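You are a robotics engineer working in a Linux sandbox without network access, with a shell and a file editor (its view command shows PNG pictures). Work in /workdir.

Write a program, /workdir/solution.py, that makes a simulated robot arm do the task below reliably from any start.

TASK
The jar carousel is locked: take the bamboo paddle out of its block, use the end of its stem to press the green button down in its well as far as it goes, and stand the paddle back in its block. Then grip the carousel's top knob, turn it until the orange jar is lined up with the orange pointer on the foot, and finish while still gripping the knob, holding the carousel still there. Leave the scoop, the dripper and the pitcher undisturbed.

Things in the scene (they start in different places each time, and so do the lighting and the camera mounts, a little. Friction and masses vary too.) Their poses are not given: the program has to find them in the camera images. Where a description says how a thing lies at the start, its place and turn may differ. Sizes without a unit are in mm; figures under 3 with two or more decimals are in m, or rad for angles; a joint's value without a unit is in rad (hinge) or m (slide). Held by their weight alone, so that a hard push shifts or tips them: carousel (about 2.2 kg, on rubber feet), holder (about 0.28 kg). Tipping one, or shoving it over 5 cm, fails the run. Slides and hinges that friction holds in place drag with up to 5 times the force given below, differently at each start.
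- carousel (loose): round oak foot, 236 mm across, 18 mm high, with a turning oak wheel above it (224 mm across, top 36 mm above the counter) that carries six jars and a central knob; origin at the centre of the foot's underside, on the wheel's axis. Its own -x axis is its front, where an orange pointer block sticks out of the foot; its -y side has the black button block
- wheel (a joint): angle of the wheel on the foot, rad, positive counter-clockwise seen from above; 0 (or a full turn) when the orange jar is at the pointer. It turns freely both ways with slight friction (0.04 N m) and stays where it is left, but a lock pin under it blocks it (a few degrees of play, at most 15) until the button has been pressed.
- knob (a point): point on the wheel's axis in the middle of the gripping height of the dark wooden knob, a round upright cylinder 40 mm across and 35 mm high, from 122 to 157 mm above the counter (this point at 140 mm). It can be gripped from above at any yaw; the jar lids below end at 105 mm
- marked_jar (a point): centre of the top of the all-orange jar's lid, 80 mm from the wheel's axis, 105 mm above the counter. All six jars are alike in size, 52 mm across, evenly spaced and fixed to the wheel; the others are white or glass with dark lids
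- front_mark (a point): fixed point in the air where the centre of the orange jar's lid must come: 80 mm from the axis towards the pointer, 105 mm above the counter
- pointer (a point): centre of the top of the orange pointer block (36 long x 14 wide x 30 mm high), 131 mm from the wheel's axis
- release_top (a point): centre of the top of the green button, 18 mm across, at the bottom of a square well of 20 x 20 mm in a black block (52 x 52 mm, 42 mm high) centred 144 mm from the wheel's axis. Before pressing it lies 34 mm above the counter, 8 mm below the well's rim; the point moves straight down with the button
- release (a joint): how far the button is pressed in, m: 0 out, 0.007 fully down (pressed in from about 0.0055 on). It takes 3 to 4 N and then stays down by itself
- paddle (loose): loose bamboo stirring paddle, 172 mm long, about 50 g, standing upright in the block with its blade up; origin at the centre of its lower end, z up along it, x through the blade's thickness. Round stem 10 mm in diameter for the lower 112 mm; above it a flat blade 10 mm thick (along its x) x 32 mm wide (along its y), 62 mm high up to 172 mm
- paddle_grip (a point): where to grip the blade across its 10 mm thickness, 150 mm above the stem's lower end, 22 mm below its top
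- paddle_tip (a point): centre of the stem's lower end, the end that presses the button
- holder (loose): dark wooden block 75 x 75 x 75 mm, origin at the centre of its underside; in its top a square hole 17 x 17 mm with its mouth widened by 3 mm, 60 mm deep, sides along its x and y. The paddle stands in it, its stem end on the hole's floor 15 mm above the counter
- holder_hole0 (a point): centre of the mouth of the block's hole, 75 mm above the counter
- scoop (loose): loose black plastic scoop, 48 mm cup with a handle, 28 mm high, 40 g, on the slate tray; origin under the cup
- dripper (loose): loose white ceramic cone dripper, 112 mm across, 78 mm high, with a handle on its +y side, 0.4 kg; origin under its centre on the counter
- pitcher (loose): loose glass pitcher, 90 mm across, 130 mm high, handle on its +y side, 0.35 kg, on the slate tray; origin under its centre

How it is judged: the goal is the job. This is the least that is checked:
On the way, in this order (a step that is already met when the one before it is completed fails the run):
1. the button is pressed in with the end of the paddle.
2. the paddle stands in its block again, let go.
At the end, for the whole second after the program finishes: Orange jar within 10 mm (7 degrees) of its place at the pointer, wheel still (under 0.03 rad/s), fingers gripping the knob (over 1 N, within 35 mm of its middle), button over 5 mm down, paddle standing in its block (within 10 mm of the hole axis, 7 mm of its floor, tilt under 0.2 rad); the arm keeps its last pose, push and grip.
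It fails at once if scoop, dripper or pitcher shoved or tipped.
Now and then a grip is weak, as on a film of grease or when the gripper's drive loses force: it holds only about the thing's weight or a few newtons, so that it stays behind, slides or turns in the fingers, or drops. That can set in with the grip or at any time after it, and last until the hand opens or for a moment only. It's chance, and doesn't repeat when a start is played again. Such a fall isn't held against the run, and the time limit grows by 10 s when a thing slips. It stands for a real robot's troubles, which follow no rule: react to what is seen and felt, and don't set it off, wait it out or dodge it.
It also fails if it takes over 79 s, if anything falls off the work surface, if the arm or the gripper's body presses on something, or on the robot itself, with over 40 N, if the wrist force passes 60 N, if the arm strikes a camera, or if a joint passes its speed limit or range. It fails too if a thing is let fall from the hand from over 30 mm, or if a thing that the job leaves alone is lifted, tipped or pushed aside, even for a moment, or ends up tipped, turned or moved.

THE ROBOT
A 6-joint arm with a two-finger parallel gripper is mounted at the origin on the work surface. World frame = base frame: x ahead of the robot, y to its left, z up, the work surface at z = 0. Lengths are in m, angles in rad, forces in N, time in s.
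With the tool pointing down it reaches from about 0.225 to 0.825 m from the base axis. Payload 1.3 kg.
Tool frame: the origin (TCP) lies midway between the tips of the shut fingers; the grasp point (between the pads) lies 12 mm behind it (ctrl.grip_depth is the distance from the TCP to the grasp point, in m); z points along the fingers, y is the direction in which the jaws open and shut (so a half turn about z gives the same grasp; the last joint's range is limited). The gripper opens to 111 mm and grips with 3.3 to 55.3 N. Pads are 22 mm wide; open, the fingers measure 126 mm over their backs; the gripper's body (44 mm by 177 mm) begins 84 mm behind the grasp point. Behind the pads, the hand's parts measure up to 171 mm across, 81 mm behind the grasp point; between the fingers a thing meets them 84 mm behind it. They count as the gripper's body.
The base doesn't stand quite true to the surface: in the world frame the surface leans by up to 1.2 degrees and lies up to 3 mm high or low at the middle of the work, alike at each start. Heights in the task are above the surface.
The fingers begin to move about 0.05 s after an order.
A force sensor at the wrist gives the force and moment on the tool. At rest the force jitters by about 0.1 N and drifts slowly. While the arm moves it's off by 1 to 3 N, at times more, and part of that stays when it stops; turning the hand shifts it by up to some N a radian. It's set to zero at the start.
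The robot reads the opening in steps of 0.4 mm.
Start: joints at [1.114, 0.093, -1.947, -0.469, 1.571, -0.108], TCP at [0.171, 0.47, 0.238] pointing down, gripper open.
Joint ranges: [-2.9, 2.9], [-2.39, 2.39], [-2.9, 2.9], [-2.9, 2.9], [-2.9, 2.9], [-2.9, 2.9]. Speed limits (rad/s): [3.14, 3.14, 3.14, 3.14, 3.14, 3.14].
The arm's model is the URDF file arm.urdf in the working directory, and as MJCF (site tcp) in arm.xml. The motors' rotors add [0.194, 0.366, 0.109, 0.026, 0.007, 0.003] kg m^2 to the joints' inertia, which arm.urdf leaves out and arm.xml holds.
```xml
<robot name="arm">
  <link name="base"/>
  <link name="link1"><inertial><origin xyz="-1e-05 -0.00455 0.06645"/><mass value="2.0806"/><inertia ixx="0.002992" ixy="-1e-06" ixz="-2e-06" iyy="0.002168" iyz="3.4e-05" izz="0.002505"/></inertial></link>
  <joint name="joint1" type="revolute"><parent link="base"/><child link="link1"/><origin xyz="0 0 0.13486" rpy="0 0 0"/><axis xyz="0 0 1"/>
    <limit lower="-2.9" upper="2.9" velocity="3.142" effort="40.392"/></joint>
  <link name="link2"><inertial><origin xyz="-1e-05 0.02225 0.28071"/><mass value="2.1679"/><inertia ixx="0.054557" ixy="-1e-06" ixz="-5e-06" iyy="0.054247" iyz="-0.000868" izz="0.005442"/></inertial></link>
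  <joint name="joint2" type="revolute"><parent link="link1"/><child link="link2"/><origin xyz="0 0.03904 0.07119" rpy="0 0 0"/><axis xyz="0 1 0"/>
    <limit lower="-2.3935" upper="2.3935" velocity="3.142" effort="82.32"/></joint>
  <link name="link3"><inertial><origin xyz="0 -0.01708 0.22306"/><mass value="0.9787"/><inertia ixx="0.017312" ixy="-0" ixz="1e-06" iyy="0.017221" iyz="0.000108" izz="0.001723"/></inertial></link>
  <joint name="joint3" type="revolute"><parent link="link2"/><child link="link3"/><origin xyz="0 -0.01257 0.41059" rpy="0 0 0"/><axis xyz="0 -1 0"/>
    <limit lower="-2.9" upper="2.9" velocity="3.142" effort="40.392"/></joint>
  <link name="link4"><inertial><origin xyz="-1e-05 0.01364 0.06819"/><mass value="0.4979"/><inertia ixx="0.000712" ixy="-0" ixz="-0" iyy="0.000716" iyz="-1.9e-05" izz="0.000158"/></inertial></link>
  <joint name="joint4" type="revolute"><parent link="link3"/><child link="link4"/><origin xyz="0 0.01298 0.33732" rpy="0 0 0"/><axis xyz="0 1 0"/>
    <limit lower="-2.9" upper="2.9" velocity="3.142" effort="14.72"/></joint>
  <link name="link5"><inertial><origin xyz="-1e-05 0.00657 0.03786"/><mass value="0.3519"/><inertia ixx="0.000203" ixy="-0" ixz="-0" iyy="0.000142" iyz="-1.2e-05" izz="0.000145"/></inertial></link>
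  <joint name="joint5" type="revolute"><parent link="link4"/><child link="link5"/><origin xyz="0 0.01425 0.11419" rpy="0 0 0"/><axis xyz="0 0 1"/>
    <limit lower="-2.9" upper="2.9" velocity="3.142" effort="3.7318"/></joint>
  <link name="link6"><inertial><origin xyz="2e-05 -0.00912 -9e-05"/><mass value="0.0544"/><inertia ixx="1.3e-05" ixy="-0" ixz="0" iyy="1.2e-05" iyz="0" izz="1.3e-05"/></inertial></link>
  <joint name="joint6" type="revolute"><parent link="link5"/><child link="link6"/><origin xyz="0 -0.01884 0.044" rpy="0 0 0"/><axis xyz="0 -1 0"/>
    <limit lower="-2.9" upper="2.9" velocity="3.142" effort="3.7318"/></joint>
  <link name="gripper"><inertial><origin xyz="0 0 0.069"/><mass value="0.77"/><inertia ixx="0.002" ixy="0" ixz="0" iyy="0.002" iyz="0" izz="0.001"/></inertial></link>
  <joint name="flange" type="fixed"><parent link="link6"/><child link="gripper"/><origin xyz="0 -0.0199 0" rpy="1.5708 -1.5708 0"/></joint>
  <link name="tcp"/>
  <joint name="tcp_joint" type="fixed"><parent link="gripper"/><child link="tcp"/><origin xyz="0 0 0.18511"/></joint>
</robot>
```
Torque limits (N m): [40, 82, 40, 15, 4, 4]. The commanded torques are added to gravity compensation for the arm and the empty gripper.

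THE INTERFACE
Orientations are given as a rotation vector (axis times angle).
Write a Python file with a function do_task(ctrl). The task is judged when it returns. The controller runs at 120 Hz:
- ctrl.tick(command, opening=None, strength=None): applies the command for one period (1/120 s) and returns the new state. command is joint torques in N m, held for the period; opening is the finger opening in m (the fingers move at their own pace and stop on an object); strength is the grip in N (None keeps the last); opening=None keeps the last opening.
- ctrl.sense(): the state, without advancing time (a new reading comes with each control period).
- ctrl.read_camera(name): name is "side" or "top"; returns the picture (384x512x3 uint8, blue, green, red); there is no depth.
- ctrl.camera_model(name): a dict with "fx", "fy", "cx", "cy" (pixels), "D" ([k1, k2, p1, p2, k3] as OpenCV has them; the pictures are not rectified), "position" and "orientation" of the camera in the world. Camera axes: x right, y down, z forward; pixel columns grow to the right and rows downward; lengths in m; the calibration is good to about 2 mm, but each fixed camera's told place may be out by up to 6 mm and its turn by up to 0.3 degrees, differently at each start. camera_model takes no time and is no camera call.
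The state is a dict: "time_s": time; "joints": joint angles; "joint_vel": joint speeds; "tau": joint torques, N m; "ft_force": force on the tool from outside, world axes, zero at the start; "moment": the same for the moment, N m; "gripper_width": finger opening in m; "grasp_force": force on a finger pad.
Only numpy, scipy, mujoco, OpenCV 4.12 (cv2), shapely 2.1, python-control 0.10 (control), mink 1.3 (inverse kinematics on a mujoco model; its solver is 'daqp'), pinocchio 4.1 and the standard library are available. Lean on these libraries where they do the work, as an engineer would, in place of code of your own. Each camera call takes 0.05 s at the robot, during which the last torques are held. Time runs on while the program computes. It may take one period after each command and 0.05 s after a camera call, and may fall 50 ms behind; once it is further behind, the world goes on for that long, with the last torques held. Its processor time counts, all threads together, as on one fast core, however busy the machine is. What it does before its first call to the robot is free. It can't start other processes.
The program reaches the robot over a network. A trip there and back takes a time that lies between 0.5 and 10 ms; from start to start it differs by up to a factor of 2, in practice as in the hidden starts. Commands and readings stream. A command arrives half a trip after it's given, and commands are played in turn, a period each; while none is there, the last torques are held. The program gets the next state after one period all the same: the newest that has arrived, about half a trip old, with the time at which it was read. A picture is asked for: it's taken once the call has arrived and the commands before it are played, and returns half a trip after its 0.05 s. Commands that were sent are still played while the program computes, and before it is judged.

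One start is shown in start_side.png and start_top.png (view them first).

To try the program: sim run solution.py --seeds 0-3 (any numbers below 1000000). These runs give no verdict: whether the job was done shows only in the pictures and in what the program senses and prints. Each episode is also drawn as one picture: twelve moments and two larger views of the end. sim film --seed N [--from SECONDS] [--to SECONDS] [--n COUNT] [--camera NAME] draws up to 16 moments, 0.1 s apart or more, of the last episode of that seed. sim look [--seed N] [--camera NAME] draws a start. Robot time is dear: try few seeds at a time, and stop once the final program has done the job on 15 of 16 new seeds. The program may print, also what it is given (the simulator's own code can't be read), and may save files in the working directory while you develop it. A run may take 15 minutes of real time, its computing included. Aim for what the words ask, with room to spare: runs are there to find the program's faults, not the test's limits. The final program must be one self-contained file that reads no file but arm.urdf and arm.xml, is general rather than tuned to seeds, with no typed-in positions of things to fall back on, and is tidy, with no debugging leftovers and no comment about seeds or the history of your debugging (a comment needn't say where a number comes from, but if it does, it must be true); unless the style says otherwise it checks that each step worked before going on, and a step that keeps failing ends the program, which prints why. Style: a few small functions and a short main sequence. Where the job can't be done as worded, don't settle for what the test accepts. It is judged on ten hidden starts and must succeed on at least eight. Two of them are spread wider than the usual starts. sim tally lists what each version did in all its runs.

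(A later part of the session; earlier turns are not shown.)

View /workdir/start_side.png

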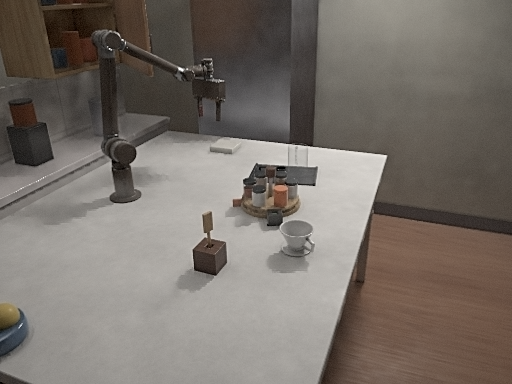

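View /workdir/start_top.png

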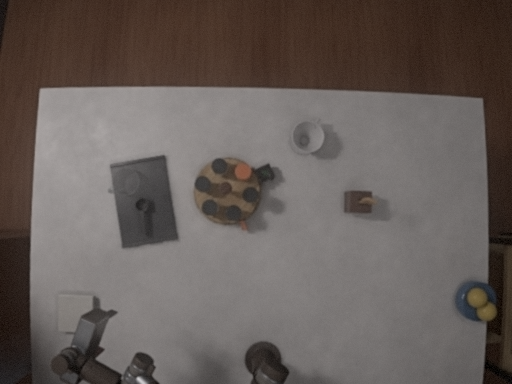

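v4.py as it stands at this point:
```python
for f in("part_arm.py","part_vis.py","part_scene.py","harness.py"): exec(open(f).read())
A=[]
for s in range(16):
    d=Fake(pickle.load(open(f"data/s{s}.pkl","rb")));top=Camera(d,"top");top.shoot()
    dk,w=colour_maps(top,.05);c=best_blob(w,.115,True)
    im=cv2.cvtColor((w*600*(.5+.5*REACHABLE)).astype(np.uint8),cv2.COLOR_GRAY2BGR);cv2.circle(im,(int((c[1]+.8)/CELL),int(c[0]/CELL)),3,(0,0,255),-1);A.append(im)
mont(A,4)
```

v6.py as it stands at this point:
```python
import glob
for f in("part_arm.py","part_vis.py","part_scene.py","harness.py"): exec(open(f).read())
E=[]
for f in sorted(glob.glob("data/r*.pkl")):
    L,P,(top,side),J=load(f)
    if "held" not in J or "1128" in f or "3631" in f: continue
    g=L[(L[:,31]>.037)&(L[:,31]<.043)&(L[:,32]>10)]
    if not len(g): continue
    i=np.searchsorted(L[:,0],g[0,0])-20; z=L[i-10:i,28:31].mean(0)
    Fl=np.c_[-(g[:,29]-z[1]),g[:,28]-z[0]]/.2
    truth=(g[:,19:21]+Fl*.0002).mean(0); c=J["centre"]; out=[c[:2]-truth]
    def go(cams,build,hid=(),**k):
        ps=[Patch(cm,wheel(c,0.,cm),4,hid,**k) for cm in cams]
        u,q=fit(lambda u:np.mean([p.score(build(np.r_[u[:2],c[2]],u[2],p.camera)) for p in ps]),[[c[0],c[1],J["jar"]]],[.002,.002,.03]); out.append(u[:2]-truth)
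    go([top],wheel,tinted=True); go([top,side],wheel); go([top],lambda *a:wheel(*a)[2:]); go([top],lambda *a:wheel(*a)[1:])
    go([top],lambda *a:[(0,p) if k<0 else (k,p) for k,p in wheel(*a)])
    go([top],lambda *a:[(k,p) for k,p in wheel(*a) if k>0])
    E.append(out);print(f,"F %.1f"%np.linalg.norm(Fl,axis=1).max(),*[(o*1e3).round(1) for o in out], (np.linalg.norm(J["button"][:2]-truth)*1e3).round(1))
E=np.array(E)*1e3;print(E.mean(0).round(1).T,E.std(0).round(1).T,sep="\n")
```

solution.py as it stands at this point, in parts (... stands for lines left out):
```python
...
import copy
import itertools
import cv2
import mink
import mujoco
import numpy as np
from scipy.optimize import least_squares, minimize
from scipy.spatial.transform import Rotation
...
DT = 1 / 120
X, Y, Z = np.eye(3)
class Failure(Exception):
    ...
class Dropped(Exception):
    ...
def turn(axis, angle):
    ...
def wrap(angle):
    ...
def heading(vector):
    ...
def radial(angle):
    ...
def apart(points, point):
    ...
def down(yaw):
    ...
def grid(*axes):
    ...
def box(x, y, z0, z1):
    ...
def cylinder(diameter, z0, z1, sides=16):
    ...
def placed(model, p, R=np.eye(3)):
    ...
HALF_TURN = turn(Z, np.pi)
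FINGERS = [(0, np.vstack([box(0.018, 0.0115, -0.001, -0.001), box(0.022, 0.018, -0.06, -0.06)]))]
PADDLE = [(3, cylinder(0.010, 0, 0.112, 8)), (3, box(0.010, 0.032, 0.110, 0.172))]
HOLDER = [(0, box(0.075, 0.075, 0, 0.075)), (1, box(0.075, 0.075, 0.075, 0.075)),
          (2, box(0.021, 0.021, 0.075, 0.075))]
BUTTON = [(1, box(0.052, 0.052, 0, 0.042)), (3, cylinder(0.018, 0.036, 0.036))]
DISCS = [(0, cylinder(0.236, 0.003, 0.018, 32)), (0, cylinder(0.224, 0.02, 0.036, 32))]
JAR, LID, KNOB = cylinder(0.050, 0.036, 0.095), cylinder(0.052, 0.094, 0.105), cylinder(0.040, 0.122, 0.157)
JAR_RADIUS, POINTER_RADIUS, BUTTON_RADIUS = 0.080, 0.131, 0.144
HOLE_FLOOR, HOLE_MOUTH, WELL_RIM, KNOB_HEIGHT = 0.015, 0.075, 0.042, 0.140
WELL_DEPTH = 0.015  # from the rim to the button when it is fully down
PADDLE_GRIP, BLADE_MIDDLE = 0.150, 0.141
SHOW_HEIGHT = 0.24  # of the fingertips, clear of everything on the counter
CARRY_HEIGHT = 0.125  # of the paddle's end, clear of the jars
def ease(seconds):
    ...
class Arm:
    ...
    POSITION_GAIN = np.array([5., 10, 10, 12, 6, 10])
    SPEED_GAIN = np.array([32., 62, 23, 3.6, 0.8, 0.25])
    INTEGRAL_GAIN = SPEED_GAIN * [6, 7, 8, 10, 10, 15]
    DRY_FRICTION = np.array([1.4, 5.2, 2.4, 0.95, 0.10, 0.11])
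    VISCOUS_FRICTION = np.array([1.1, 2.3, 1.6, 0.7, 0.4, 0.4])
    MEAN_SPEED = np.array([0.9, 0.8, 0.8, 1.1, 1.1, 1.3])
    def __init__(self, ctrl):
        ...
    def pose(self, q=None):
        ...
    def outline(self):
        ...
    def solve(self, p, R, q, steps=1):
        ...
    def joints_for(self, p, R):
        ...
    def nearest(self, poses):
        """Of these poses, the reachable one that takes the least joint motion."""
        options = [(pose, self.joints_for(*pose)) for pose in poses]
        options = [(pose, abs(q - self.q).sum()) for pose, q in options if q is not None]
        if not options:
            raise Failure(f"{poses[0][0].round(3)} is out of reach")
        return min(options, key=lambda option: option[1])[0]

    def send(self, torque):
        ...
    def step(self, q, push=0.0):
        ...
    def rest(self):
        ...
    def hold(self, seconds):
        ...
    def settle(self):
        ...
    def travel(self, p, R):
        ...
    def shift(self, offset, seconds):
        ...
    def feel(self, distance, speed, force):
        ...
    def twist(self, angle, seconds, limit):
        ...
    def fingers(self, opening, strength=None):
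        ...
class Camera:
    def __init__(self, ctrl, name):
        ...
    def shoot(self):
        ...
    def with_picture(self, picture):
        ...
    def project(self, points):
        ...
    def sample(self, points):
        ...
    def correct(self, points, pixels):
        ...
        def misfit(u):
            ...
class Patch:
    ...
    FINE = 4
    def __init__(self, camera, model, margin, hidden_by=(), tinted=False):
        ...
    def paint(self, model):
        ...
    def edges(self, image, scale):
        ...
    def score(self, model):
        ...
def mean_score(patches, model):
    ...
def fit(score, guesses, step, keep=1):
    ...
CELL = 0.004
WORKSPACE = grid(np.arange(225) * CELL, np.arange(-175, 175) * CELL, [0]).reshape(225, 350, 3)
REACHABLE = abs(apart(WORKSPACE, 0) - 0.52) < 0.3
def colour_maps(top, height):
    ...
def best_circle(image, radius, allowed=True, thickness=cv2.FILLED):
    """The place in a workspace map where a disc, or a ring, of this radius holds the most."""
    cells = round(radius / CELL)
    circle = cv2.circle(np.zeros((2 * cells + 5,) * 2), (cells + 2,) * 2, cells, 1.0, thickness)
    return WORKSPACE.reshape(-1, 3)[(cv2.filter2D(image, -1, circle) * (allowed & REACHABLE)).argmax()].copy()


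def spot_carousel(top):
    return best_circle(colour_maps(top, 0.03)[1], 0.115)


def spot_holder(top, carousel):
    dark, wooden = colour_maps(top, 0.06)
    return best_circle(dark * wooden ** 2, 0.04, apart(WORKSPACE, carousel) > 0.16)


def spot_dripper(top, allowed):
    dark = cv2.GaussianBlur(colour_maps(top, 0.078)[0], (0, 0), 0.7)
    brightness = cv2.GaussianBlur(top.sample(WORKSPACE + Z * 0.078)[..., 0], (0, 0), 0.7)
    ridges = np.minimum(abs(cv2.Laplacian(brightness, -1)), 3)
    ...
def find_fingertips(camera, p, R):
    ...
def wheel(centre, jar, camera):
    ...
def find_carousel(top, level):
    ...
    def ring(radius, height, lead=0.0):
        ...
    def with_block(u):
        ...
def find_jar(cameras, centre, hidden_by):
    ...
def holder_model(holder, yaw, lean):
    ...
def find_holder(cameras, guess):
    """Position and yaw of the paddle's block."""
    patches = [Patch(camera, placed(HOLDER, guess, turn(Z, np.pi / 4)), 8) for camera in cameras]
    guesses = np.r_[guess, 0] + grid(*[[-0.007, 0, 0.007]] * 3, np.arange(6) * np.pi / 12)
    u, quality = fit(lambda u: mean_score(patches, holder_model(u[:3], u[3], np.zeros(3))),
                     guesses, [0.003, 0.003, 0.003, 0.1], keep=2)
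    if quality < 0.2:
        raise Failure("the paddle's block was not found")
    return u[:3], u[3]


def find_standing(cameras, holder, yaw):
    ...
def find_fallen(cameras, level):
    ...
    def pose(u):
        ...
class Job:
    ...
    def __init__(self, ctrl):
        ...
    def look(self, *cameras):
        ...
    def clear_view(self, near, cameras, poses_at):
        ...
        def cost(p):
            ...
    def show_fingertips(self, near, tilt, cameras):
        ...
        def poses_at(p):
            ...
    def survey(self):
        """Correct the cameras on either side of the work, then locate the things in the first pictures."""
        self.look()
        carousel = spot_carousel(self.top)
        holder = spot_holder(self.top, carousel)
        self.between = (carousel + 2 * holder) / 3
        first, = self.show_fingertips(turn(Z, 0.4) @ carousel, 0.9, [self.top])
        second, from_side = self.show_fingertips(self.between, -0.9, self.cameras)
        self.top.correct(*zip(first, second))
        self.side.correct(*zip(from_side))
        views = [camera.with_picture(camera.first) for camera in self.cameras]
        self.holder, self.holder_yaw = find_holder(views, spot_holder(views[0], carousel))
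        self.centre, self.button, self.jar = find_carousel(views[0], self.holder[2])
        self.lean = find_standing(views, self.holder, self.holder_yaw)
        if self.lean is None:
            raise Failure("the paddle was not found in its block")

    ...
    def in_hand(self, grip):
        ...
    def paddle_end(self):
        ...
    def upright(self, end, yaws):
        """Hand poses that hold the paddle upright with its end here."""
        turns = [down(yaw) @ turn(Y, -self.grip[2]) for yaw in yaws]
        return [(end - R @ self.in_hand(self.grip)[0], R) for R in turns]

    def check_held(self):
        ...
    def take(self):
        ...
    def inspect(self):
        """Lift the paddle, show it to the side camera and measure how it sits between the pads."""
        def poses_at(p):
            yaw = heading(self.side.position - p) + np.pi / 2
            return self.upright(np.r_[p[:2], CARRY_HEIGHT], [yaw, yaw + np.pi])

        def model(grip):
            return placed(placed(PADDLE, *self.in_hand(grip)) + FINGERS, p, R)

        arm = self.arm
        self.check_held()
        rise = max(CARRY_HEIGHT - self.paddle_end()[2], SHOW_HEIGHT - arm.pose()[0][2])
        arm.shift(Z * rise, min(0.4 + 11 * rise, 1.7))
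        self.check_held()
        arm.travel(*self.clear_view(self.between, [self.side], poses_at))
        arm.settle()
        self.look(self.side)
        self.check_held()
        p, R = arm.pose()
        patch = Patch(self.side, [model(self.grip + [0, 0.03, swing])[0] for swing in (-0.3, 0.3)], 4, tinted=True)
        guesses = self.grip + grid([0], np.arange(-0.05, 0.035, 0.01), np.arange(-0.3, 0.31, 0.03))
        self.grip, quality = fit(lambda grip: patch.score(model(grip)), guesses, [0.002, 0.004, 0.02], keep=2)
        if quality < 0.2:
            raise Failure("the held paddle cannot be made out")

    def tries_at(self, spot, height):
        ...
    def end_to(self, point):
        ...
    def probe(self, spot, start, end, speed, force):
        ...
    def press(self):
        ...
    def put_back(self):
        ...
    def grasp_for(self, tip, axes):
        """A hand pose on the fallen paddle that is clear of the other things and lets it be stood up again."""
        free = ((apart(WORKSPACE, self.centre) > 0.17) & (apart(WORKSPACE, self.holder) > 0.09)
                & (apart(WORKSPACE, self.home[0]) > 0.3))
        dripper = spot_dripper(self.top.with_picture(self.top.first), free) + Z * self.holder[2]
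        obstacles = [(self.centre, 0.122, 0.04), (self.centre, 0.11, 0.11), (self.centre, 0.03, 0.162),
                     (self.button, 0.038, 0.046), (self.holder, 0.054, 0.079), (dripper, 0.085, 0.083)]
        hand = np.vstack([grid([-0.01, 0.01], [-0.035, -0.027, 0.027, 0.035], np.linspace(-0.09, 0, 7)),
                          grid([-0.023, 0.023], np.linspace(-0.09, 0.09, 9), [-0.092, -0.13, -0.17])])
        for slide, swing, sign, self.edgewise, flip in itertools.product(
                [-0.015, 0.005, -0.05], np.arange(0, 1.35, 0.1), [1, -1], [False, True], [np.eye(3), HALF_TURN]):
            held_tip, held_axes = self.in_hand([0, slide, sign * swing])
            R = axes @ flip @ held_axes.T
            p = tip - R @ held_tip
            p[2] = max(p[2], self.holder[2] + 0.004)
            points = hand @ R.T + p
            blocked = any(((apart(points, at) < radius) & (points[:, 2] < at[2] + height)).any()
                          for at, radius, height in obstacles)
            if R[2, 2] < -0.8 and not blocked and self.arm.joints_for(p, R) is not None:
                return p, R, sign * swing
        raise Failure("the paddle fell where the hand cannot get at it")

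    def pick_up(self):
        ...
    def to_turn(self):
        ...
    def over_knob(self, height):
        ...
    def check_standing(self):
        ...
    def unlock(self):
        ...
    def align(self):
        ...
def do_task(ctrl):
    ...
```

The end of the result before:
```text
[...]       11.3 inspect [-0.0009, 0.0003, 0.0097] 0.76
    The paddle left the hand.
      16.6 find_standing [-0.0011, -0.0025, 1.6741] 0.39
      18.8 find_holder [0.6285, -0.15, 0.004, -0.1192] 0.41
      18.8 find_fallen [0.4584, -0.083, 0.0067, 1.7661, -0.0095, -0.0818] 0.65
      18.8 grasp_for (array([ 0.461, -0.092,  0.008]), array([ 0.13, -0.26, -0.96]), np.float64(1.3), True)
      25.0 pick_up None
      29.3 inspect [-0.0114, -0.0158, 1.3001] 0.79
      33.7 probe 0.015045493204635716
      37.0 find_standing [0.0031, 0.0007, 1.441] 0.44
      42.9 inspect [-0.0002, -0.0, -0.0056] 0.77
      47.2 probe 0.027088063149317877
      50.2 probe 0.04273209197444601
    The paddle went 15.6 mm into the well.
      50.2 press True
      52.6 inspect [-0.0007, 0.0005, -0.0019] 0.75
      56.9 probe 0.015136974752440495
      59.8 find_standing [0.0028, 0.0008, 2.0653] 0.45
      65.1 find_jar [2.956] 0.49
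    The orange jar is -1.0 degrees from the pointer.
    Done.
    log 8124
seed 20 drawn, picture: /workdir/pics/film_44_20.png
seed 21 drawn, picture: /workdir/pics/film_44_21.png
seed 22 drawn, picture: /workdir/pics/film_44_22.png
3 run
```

```bash
cd /workdir; cat > v8.py <<'E'
for f in("solution.py","harness.py"): exec(open(f).read())
L,P,(top,side),J=load("data/r6008.pkl")
d,w=colour_maps(top,.06)
A=[cv2.cvtColor(np.clip(x,0,255).astype(np.uint8),cv2.COLOR_GRAY2BGR) for x in(top.sample(WORKSPACE)[...,0],w*800,d*w*w*5000)]
mont([cv2.resize(a,None,fx=1.6,fy=1.6) for a in A],3)
L=pickle.load(open("data/r5467.pkl","rb"))[0];print(L[-70::7][:,[0,31,32]])
E
python v8.py; sim film --seed 22 --from 11 --to 35 --n 16
```

View /workdir/z.png

```text
[[1.14250000e+01 9.63900000e-03 4.49964648e+01]
 [1.14833000e+01 9.63900000e-03 4.49968439e+01]
 [1.15417000e+01 9.63900000e-03 4.49968904e+01]
 [1.16000000e+01 9.63900000e-03 4.49971068e+01]
 [1.16583000e+01 1.21380000e-02 0.00000000e+00]
 [1.17167000e+01 1.49940000e-02 0.00000000e+00]
 [1.17750000e+01 1.57080000e-02 0.00000000e+00]
 [1.18333000e+01 1.60650000e-02 0.00000000e+00]
 [1.18917000e+01 1.60650000e-02 0.00000000e+00]
 [1.19500000e+01 1.60650000e-02 0.00000000e+00]]
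picture: /workdir/pics/part_0_22.png
```

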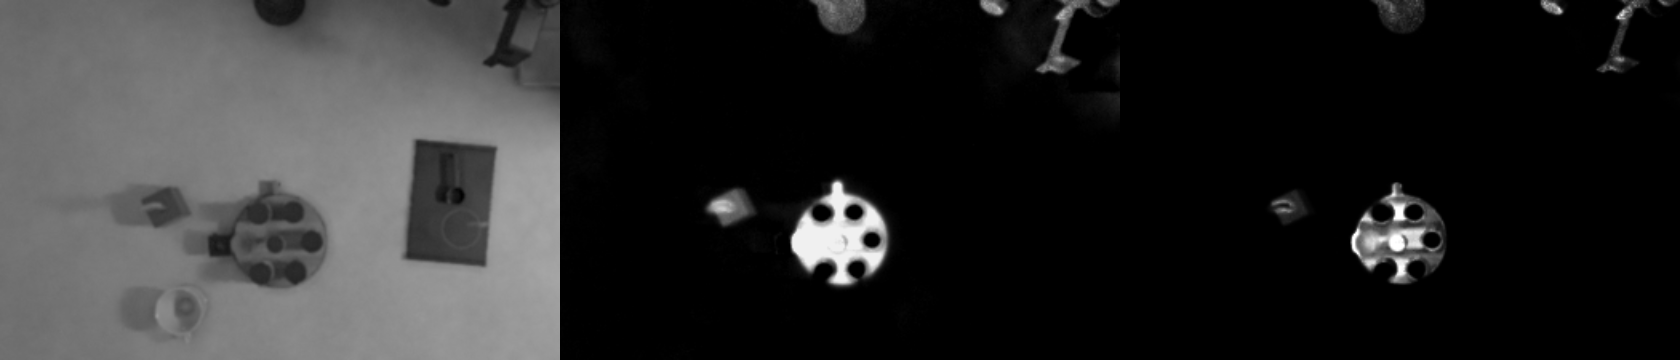

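```bash
cd /workdir; python - <<'E'
s=open("solution.py").read()
s=s.replace('''def spot_carousel(top):''','''def in_sight(top, hidden_by):
    """Workspace map of the places that this model, with a margin, does not hide."""
    hidden = np.zeros(top.picture.shape[:2], np.uint8)
    for _, corners in hidden_by:
        cv2.fillConvexPoly(hidden, cv2.convexHull(top.project(corners).astype(np.int32)), 1)
    return top.with_picture(cv2.dilate(hidden, np.ones((21, 21)))).sample(WORKSPACE) == 0


def spot_carousel(top):''')
s=s.replace('''def spot_holder(top, carousel):
    dark, wooden = colour_maps(top, 0.06)
    return best_circle(dark * wooden ** 2, 0.04, apart(WORKSPACE, carousel) > 0.16)
''','''def spot_holder(top, allowed):
    dark, wooden = colour_maps(top, 0.06)
    return best_circle(dark * wooden * allowed, 0.04)
''')
s=s.replace('''        holder = spot_holder(self.top, carousel)
        self.between = (carousel + 2 * holder) / 3
''','''        self.elsewhere = in_sight(self.top, self.arm.outline()) & (apart(WORKSPACE, carousel) > 0.17)
        self.between = (carousel + 2 * spot_holder(self.top, self.elsewhere)) / 3
''').replace("spot_holder(views[0], carousel)","spot_holder(views[0], self.elsewhere)")
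s=s.replace('''        free = ((apart(WORKSPACE, self.centre) > 0.17) & (apart(WORKSPACE, self.holder) > 0.09)
                & (apart(WORKSPACE, self.home[0]) > 0.3))
''','''        free = self.elsewhere & (apart(WORKSPACE, self.holder) > 0.09)
''')
s=s.replace('''        if quality < 0.2:
            raise Failure("the held''','''        if quality < 0.2:
            arm.hold(0.5)
            self.check_held()
            raise Failure("the held''')
open("solution.py","w").write(s)
E
cat > v9.py <<'E'
import glob
for f in("solution.py","harness.py"): exec(open(f).read())
class C:
    def sense(s): return {"joints":np.array([1.114, 0.105, -1.955, -0.457, 1.571, -0.108])}
arm=Arm(C());A=[];B=[]
tops=[]
for s in range(16):
    t=Camera(Fake(pickle.load(open(f"data/s{s}.pkl","rb"))),"top");t.shoot();tops.append(t)
tops+=[load(f)[2][0] for f in glob.glob("data/r*.pkl")][:16]
for top in tops:
    c=spot_carousel(top);e=in_sight(top,arm.outline())&(apart(WORKSPACE,c)>.17);h=spot_holder(top,e)
    d,w=colour_maps(top,.06);m=cv2.blur(d*w*e,(18,18))*REACHABLE
    print(round(m[apart(WORKSPACE,h)>.1].max()/m.max(),2),end=" ")
    p=spot_dripper(top,e&(apart(WORKSPACE,h)>.09))
    A+=[show(top,placed(HOLDER[:1],h),n=30,S=2),show(top,placed([(0,cylinder(.112,.078,.078))],p),n=30,S=2)]
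mont(A,16)
E
python v9.py
```

View /workdir/z.png

View /workdir/pics/part_0_22.png

```text
0.07 0.07 0.08 0.05 0.03 0.01 0.15 0.1 0.06 0.01 0.19 0.03 0.01 0.01 0.01 0.08 0.09 0.04 0.01 0.03 0.03 0.06 0.01 0.01 0.14 0.19 0.08 0.26 0.07 0.01 0.01
```

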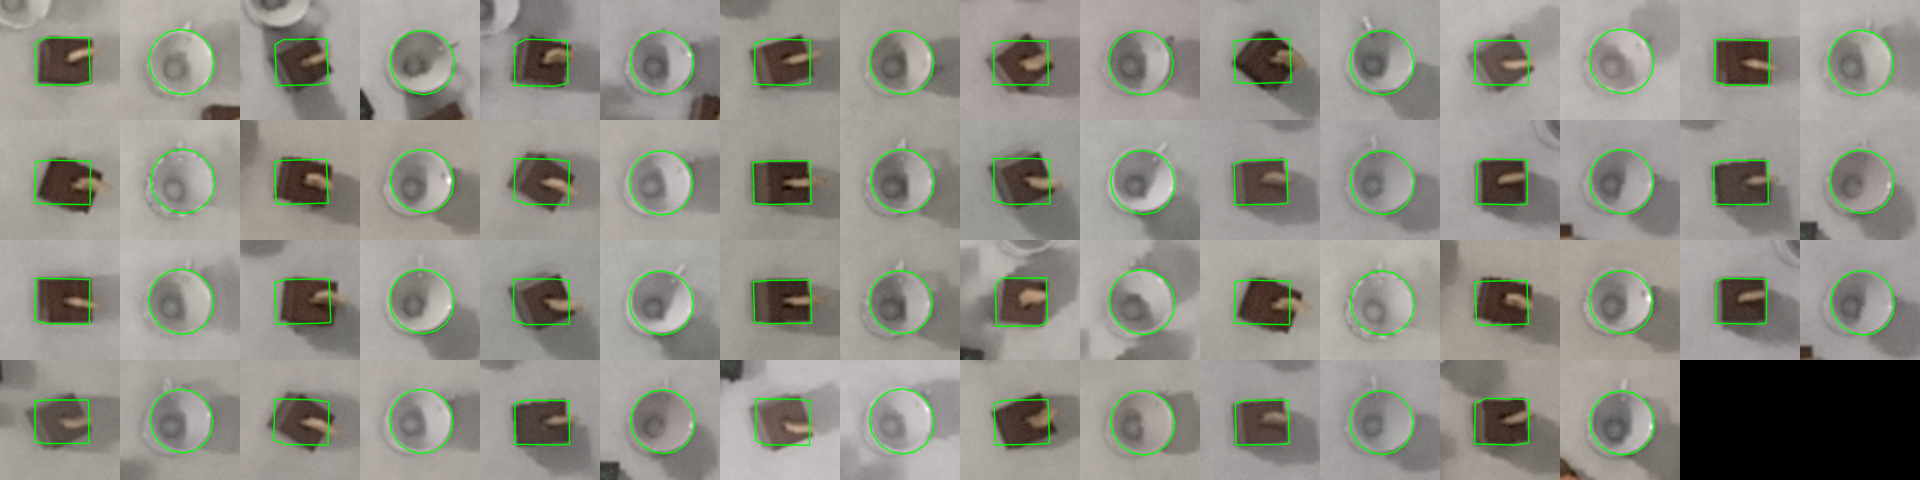

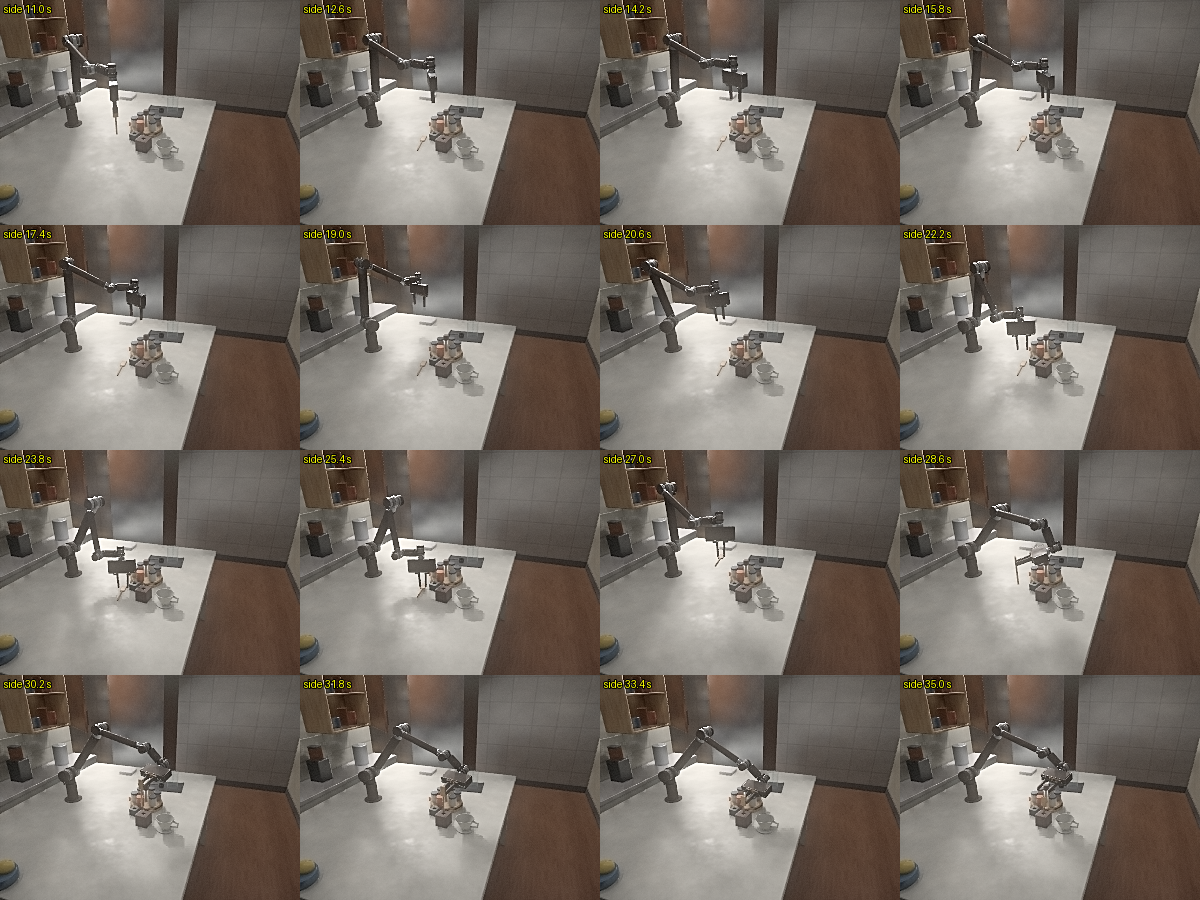

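```bash
cd /workdir; python - <<'E'
s=open("solution.py").read()
s=s.replace('''        """Hand poses that hold the paddle upright with its end here."""
        turns = [down(yaw) @ turn(Y, -self.grip[2]) for yaw in yaws]
        return [(end - R @ self.in_hand(self.grip)[0], R) for R in turns]
''','''        """Hand poses that hold the paddle upright with its end here, without leaning over the knob."""
        turns = [down(yaw) @ turn(Y, -self.grip[2]) for yaw in yaws]
        poses = [(end - R @ self.in_hand(self.grip)[0], R) for R in turns]
        return [(p, R) for p, R in poses if apart(p - 0.15 * R[:, 2], self.centre) > 0.12]
''')
s=s.replace('''raise Failure(f"{poses[0][0].round(3)} is out of reach")''','''raise Failure("the hand cannot reach any of the poses that would do")''')
open("solution.py","w").write(s)
s=open("dbg.py").read()
s=s.replace("PHASE={}","""_fs=find_standing
def find_standing(c,h,y):
    r=_fs(c,h,y); P=[Patch(k,placed(PADDLE[1:],h+Z*HOLE_FLOOR),9,tinted=True) for k in c]
    print("     empty-block score %.2f"%mean_score(P,placed(HOLDER,h,turn(Z,y))), r is not None); return r
PHASE={}""")
open("dbg.py","w").write(s)
E
cat > inj_a.py <<'E'
def HOOK(arm):   # stays behind at the first lift; knob slips mid-turn; button estimate 9 mm off
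    t=arm.state["time_s"]
    if "inspect" in PHASE and 0.3<t-PHASE["inspect"][0]<1.2: arm.opening=0.012
    if "align" in PHASE and 3.2<t-PHASE["align"][0]<4.0: arm.opening=0.044
    if "probe" not in PHASE and len(PHASE.get("take",[]))==2 and "x" not in PHASE: PHASE["x"]=1; JOB.button=JOB.button+0.009*radial(heading(JOB.button-JOB.centre))
E
cat > inj_b.py <<'E'
def HOOK(arm):   # weakest grip through the first press; block estimate 9 mm off at the last return
    if "probe" in PHASE and len(PHASE["take"])==1: arm.strength=3.3
    if len(PHASE.get("put_back",[]))==2 and "x" not in PHASE: PHASE["x"]=1; JOB.holder=JOB.holder+Y*.009
E
cat > inj_c.py <<'E'
def HOOK(arm):   # dropped just after leaving the button
    if len(PHASE.get("inspect",[]))>1 and 1.7<arm.state["time_s"]-PHASE["inspect"][1]<2.0: arm.opening=0.016
E
for x in a:20 b:21 c:23-25; do cat solution.py dbg.py inj_${x%:*}.py > dev.py; sim run dev.py --seeds ${x#*:} | cut -c1-170; done
```

```text
seed 20: stopped at 79.00 s: out of time (79.0 s, 1.33 s of it while the program computed)
  peaks (forces smoothed over 0.04 s; joint_speed as a share of its limit): {'wrist_N': 26.18, 'joint_speed': 0.64}
  printed:
      5.1 find_holder [0.5144, -0.2712, 0.0045, 0.4697] 0.67
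      5.1 find_standing [-0.0001, 0.0018, 0.347] 0.84
         empty-block score 0.23 True
    The paddle left the hand.
      13.7 find_standing [-0.0014, 0.0032, 0.4214] 0.84
         empty-block score 0.25 True
      20.5 inspect [0.0019, -0.0004, 0.0116] 0.84
      24.6 probe 0.04145013042918231
      28.1 probe 0.0423137553452114
    The paddle went 0.9 mm into the well.
      30.9 inspect [0.002, -0.0012, 0.0116] 0.85
      35.0 probe 0.042330267112681653
      38.5 probe 0.04315001521739304
    The paddle went 0.8 mm into the well.
      41.1 probe 0.042612835923921295
      44.7 probe 0.0431863016397667
    The paddle went 0.6 mm into the well.
      47.4 probe 0.042440490020905865
      50.7 probe 0.0431875372576176
    The paddle went 0.7 mm into the well.
      54.2 probe 0.02755956460889892
      57.5 probe 0.04318148744002837
    The paddle went 15.6 mm into the well.
      57.5 press True
      60.3 inspect [0.0017, -0.0011, 0.0143] 0.85
      64.7 probe 0.016701214872773824
      69.2 find_standing [0.0022, 0.0016, 2.0685] 0.83
         empty-block score 0.30 True
      74.5 find_jar [4.0654] 0.53
    The orange jar is -49.3 degrees from the pointer.
seed 20 drawn, picture: /workdir/pics/film_45_20.png
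1 run
seed 21: ran (60.41 s, 1.51 s of it while the program computed)
  peaks (forces smoothed over 0.04 s; joint_speed as a share of its limit): {'wrist_N': 26.26, 'joint_speed': 0.6}
  printed:
      4.6 find_holder [0.5773, -0.2708, 0.0042, 0.4087] 0.64
      4.6 find_standing [0.001, 0.0002, 0.7054] 0.8
         empty-block score 0.26 True
      12.1 inspect [-0.0008, -0.0001, 0.004] 0.85
      17.9 probe None
      17.9 press False
      20.9 inspect [-0.0008, -0.0085, 0.004] 0.86
      25.3 probe 0.013454241771830008
      28.7 find_standing [0.0019, -0.0004, 2.0244] 0.82
         empty-block score 0.24 True
      34.8 inspect [-0.0002, 0.0001, -0.0077] 0.86
      39.6 probe 0.024917214286451536
      42.7 probe 0.04055647775491962
    The paddle went 15.6 mm into the well.
      42.7 press True
      45.4 inspect [-0.0003, -0.0004, -0.0056] 0.85
      49.8 probe 0.0160723718221034
      53.1 find_standing [0.0018, -0.0091, 2.06] 0.62
         empty-block score 0.10 True
      58.9 find_jar [2.961] 0.46
    The orange jar is 0.6 degrees from the pointer.
    Done.
    log 5467
seed 21 drawn, picture: /workdir/pics/film_46_21.png
1 run
seed 23: ran (78.88 s, 2.39 s of it while the program computed)
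  peaks (forces smoothed over 0.04 s; joint_speed as a share of its limit): {'wrist_N': 25.24, 'joint_speed': 0.82}
  printed:
      4.7 find_holder [0.4839, -0.3076, 0.0042, 0.3511] 0.75
      4.7 find_carousel [0.5456, 0.1368, 4.625] 0.28
      4.7 find_standing [-0.0006, 0.0017, 0.074] 0.82
         empty-block score 0.23 True
    The paddle left the hand.
      13.8 find_standing [-0.0002, 0.0013, 0.1606] 0.82
         empty-block score 0.22 True
    The paddle left the hand.
      23.1 find_standing [0.003, 0.007, 1.695] 0.7
         empty-block score 0.85 False
      25.1 find_holder [0.4838, -0.3079, 0.005, 0.3451] 0.53
      25.1 find_fallen [0.2859, -0.3741, 0.0105, 3.3802, 0.0156, 0.0056] 0.55
      25.1 grasp_for (array([ 0.298, -0.371,  0.009]), array([ 0.51,  0.12, -0.85]), np.float64(1.0), True)
      32.3 pick_up None
      36.8 inspect [-0.0105, -0.0122, 1.0287] 0.86
      41.3 probe 0.016000596851102864
      45.4 find_standing [0.0033, 0.0001, 0.5655] 0.75
         empty-block score 0.21 True
      52.2 inspect [-0.0018, 0.0002, 0.0147] 0.85
      57.1 probe 0.025337445660519445
      60.0 probe 0.040934348436780274
    The paddle went 15.6 mm into the well.
      60.0 press True
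      62.8 inspect [-0.0017, 0.0003, 0.0148] 0.85
      67.2 probe 0.015255582013604389
      71.7 find_standing [0.0024, -0.0012, 2.1191] 0.8
         empty-block score 0.22 True
      77.3 find_jar [2.6705] 0.48
    The orange jar is -1.3 degrees from the pointer.
    Done.
    log 6383
seed 24: ran (53.98 s, 2.01 s of it while the program computed)
  peaks (forces smoothed over 0.04 s; joint_speed as a share of its limit): {'wrist_N': 26.21, 'joint_speed': 0.69}
  printed:
      4.9 find_holder [0.6283, -0.2753, 0.0049, 0.4244] 0.51
      4.9 find_standing [0.0002, 0.0017, 0.7429] 0.51
         empty-block score 0.19 True
      12.6 inspect [0.0007, 0.0009, 0.004] 0.87
      17.5 probe 0.02554399402717586
      21.1 probe 0.04116981119665261
    The paddle went 15.6 mm into the well.
      21.1 press True
    The paddle left the hand.
      25.8 find_standing [0.0041, 0.0091, 1.8843] 0.39
         empty-block score 0.44 False
      28.3 find_holder [0.6286, -0.2757, 0.0055, 0.4281] 0.47
      28.3 find_fallen [0.3599, -0.3644, 0.0105, 3.9866, 0.0281, 0.0281] 0.64
      28.3 grasp_for (array([ 0.369, -0.355,  0.01 ]), array([ 0.41,  0.43, -0.8 ]), np.float64(0.9), True)
      35.2 pick_up None
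      38.8 inspect [-0.0094, -0.0169, 0.9198] 0.88
      43.9 probe 0.01580518045696412
      46.8 find_standing [0.002, 0.0019, 1.1285] 0.51
         empty-block score 0.24 True
      52.4 find_jar [2.826] 0.51
    The orange jar is 0.0 degrees from the pointer.
    Done.
    log 5644
seed 25: ran (55.64 s, 2.21 s of it while the program computed)
  peaks (forces smoothed over 0.04 s; joint_speed as a share of its limit): {'wrist_N': 26.26, 'joint_speed': 0.82}
  printed:
      5.4 find_holder [0.5627, -0.3361, 0.005, 0.7207] 0.46
      5.4 find_standing [0.0008, 0.0016, 2.0824] 0.79
         empty-block score 0.30 True
      12.7 inspect [0.0001, -0.0007, -0.0027] 0.84
      17.7 probe 0.027280663935846973
      21.3 probe 0.04295863884696769
    The paddle went 15.7 mm into the well.
      21.3 press True
    The paddle left the hand.
      26.1 find_standing [-0.0085, 0.0075, 0.9264] 0.67
         empty-block score 0.76 False
      28.8 find_holder [0.5627, -0.3357, 0.0049, 0.7215] 0.47
      28.8 find_fallen [0.3329, -0.3728, 0.0214, 3.6408, 0.0099, 1.9809] 0.55
      28.8 grasp_for (array([ 0.345, -0.371,  0.012]), array([ 0.56, -0.1 , -0.82]), np.float64(1.1), False)
      35.8 pick_up None
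      40.6 inspect [-0.0112, -0.0161, 1.1326] 0.82
      45.5 probe 0.016948529902964967
      49.4 find_standing [0.0041, 0.003, 2.0389] 0.75
         empty-block score 0.28 True
      54.1 find_jar [2.9707] 0.6
    The orange jar is 0.1 degrees from the pointer.
    Done.
    log 1189
seed 23 drawn, picture: /workdir/pics/film_49_23.png
seed 24 drawn, picture: /workdir/pics/film_49_24.png
seed 25 drawn, picture: /workdir/pics/film_49_25.png
3 run
```

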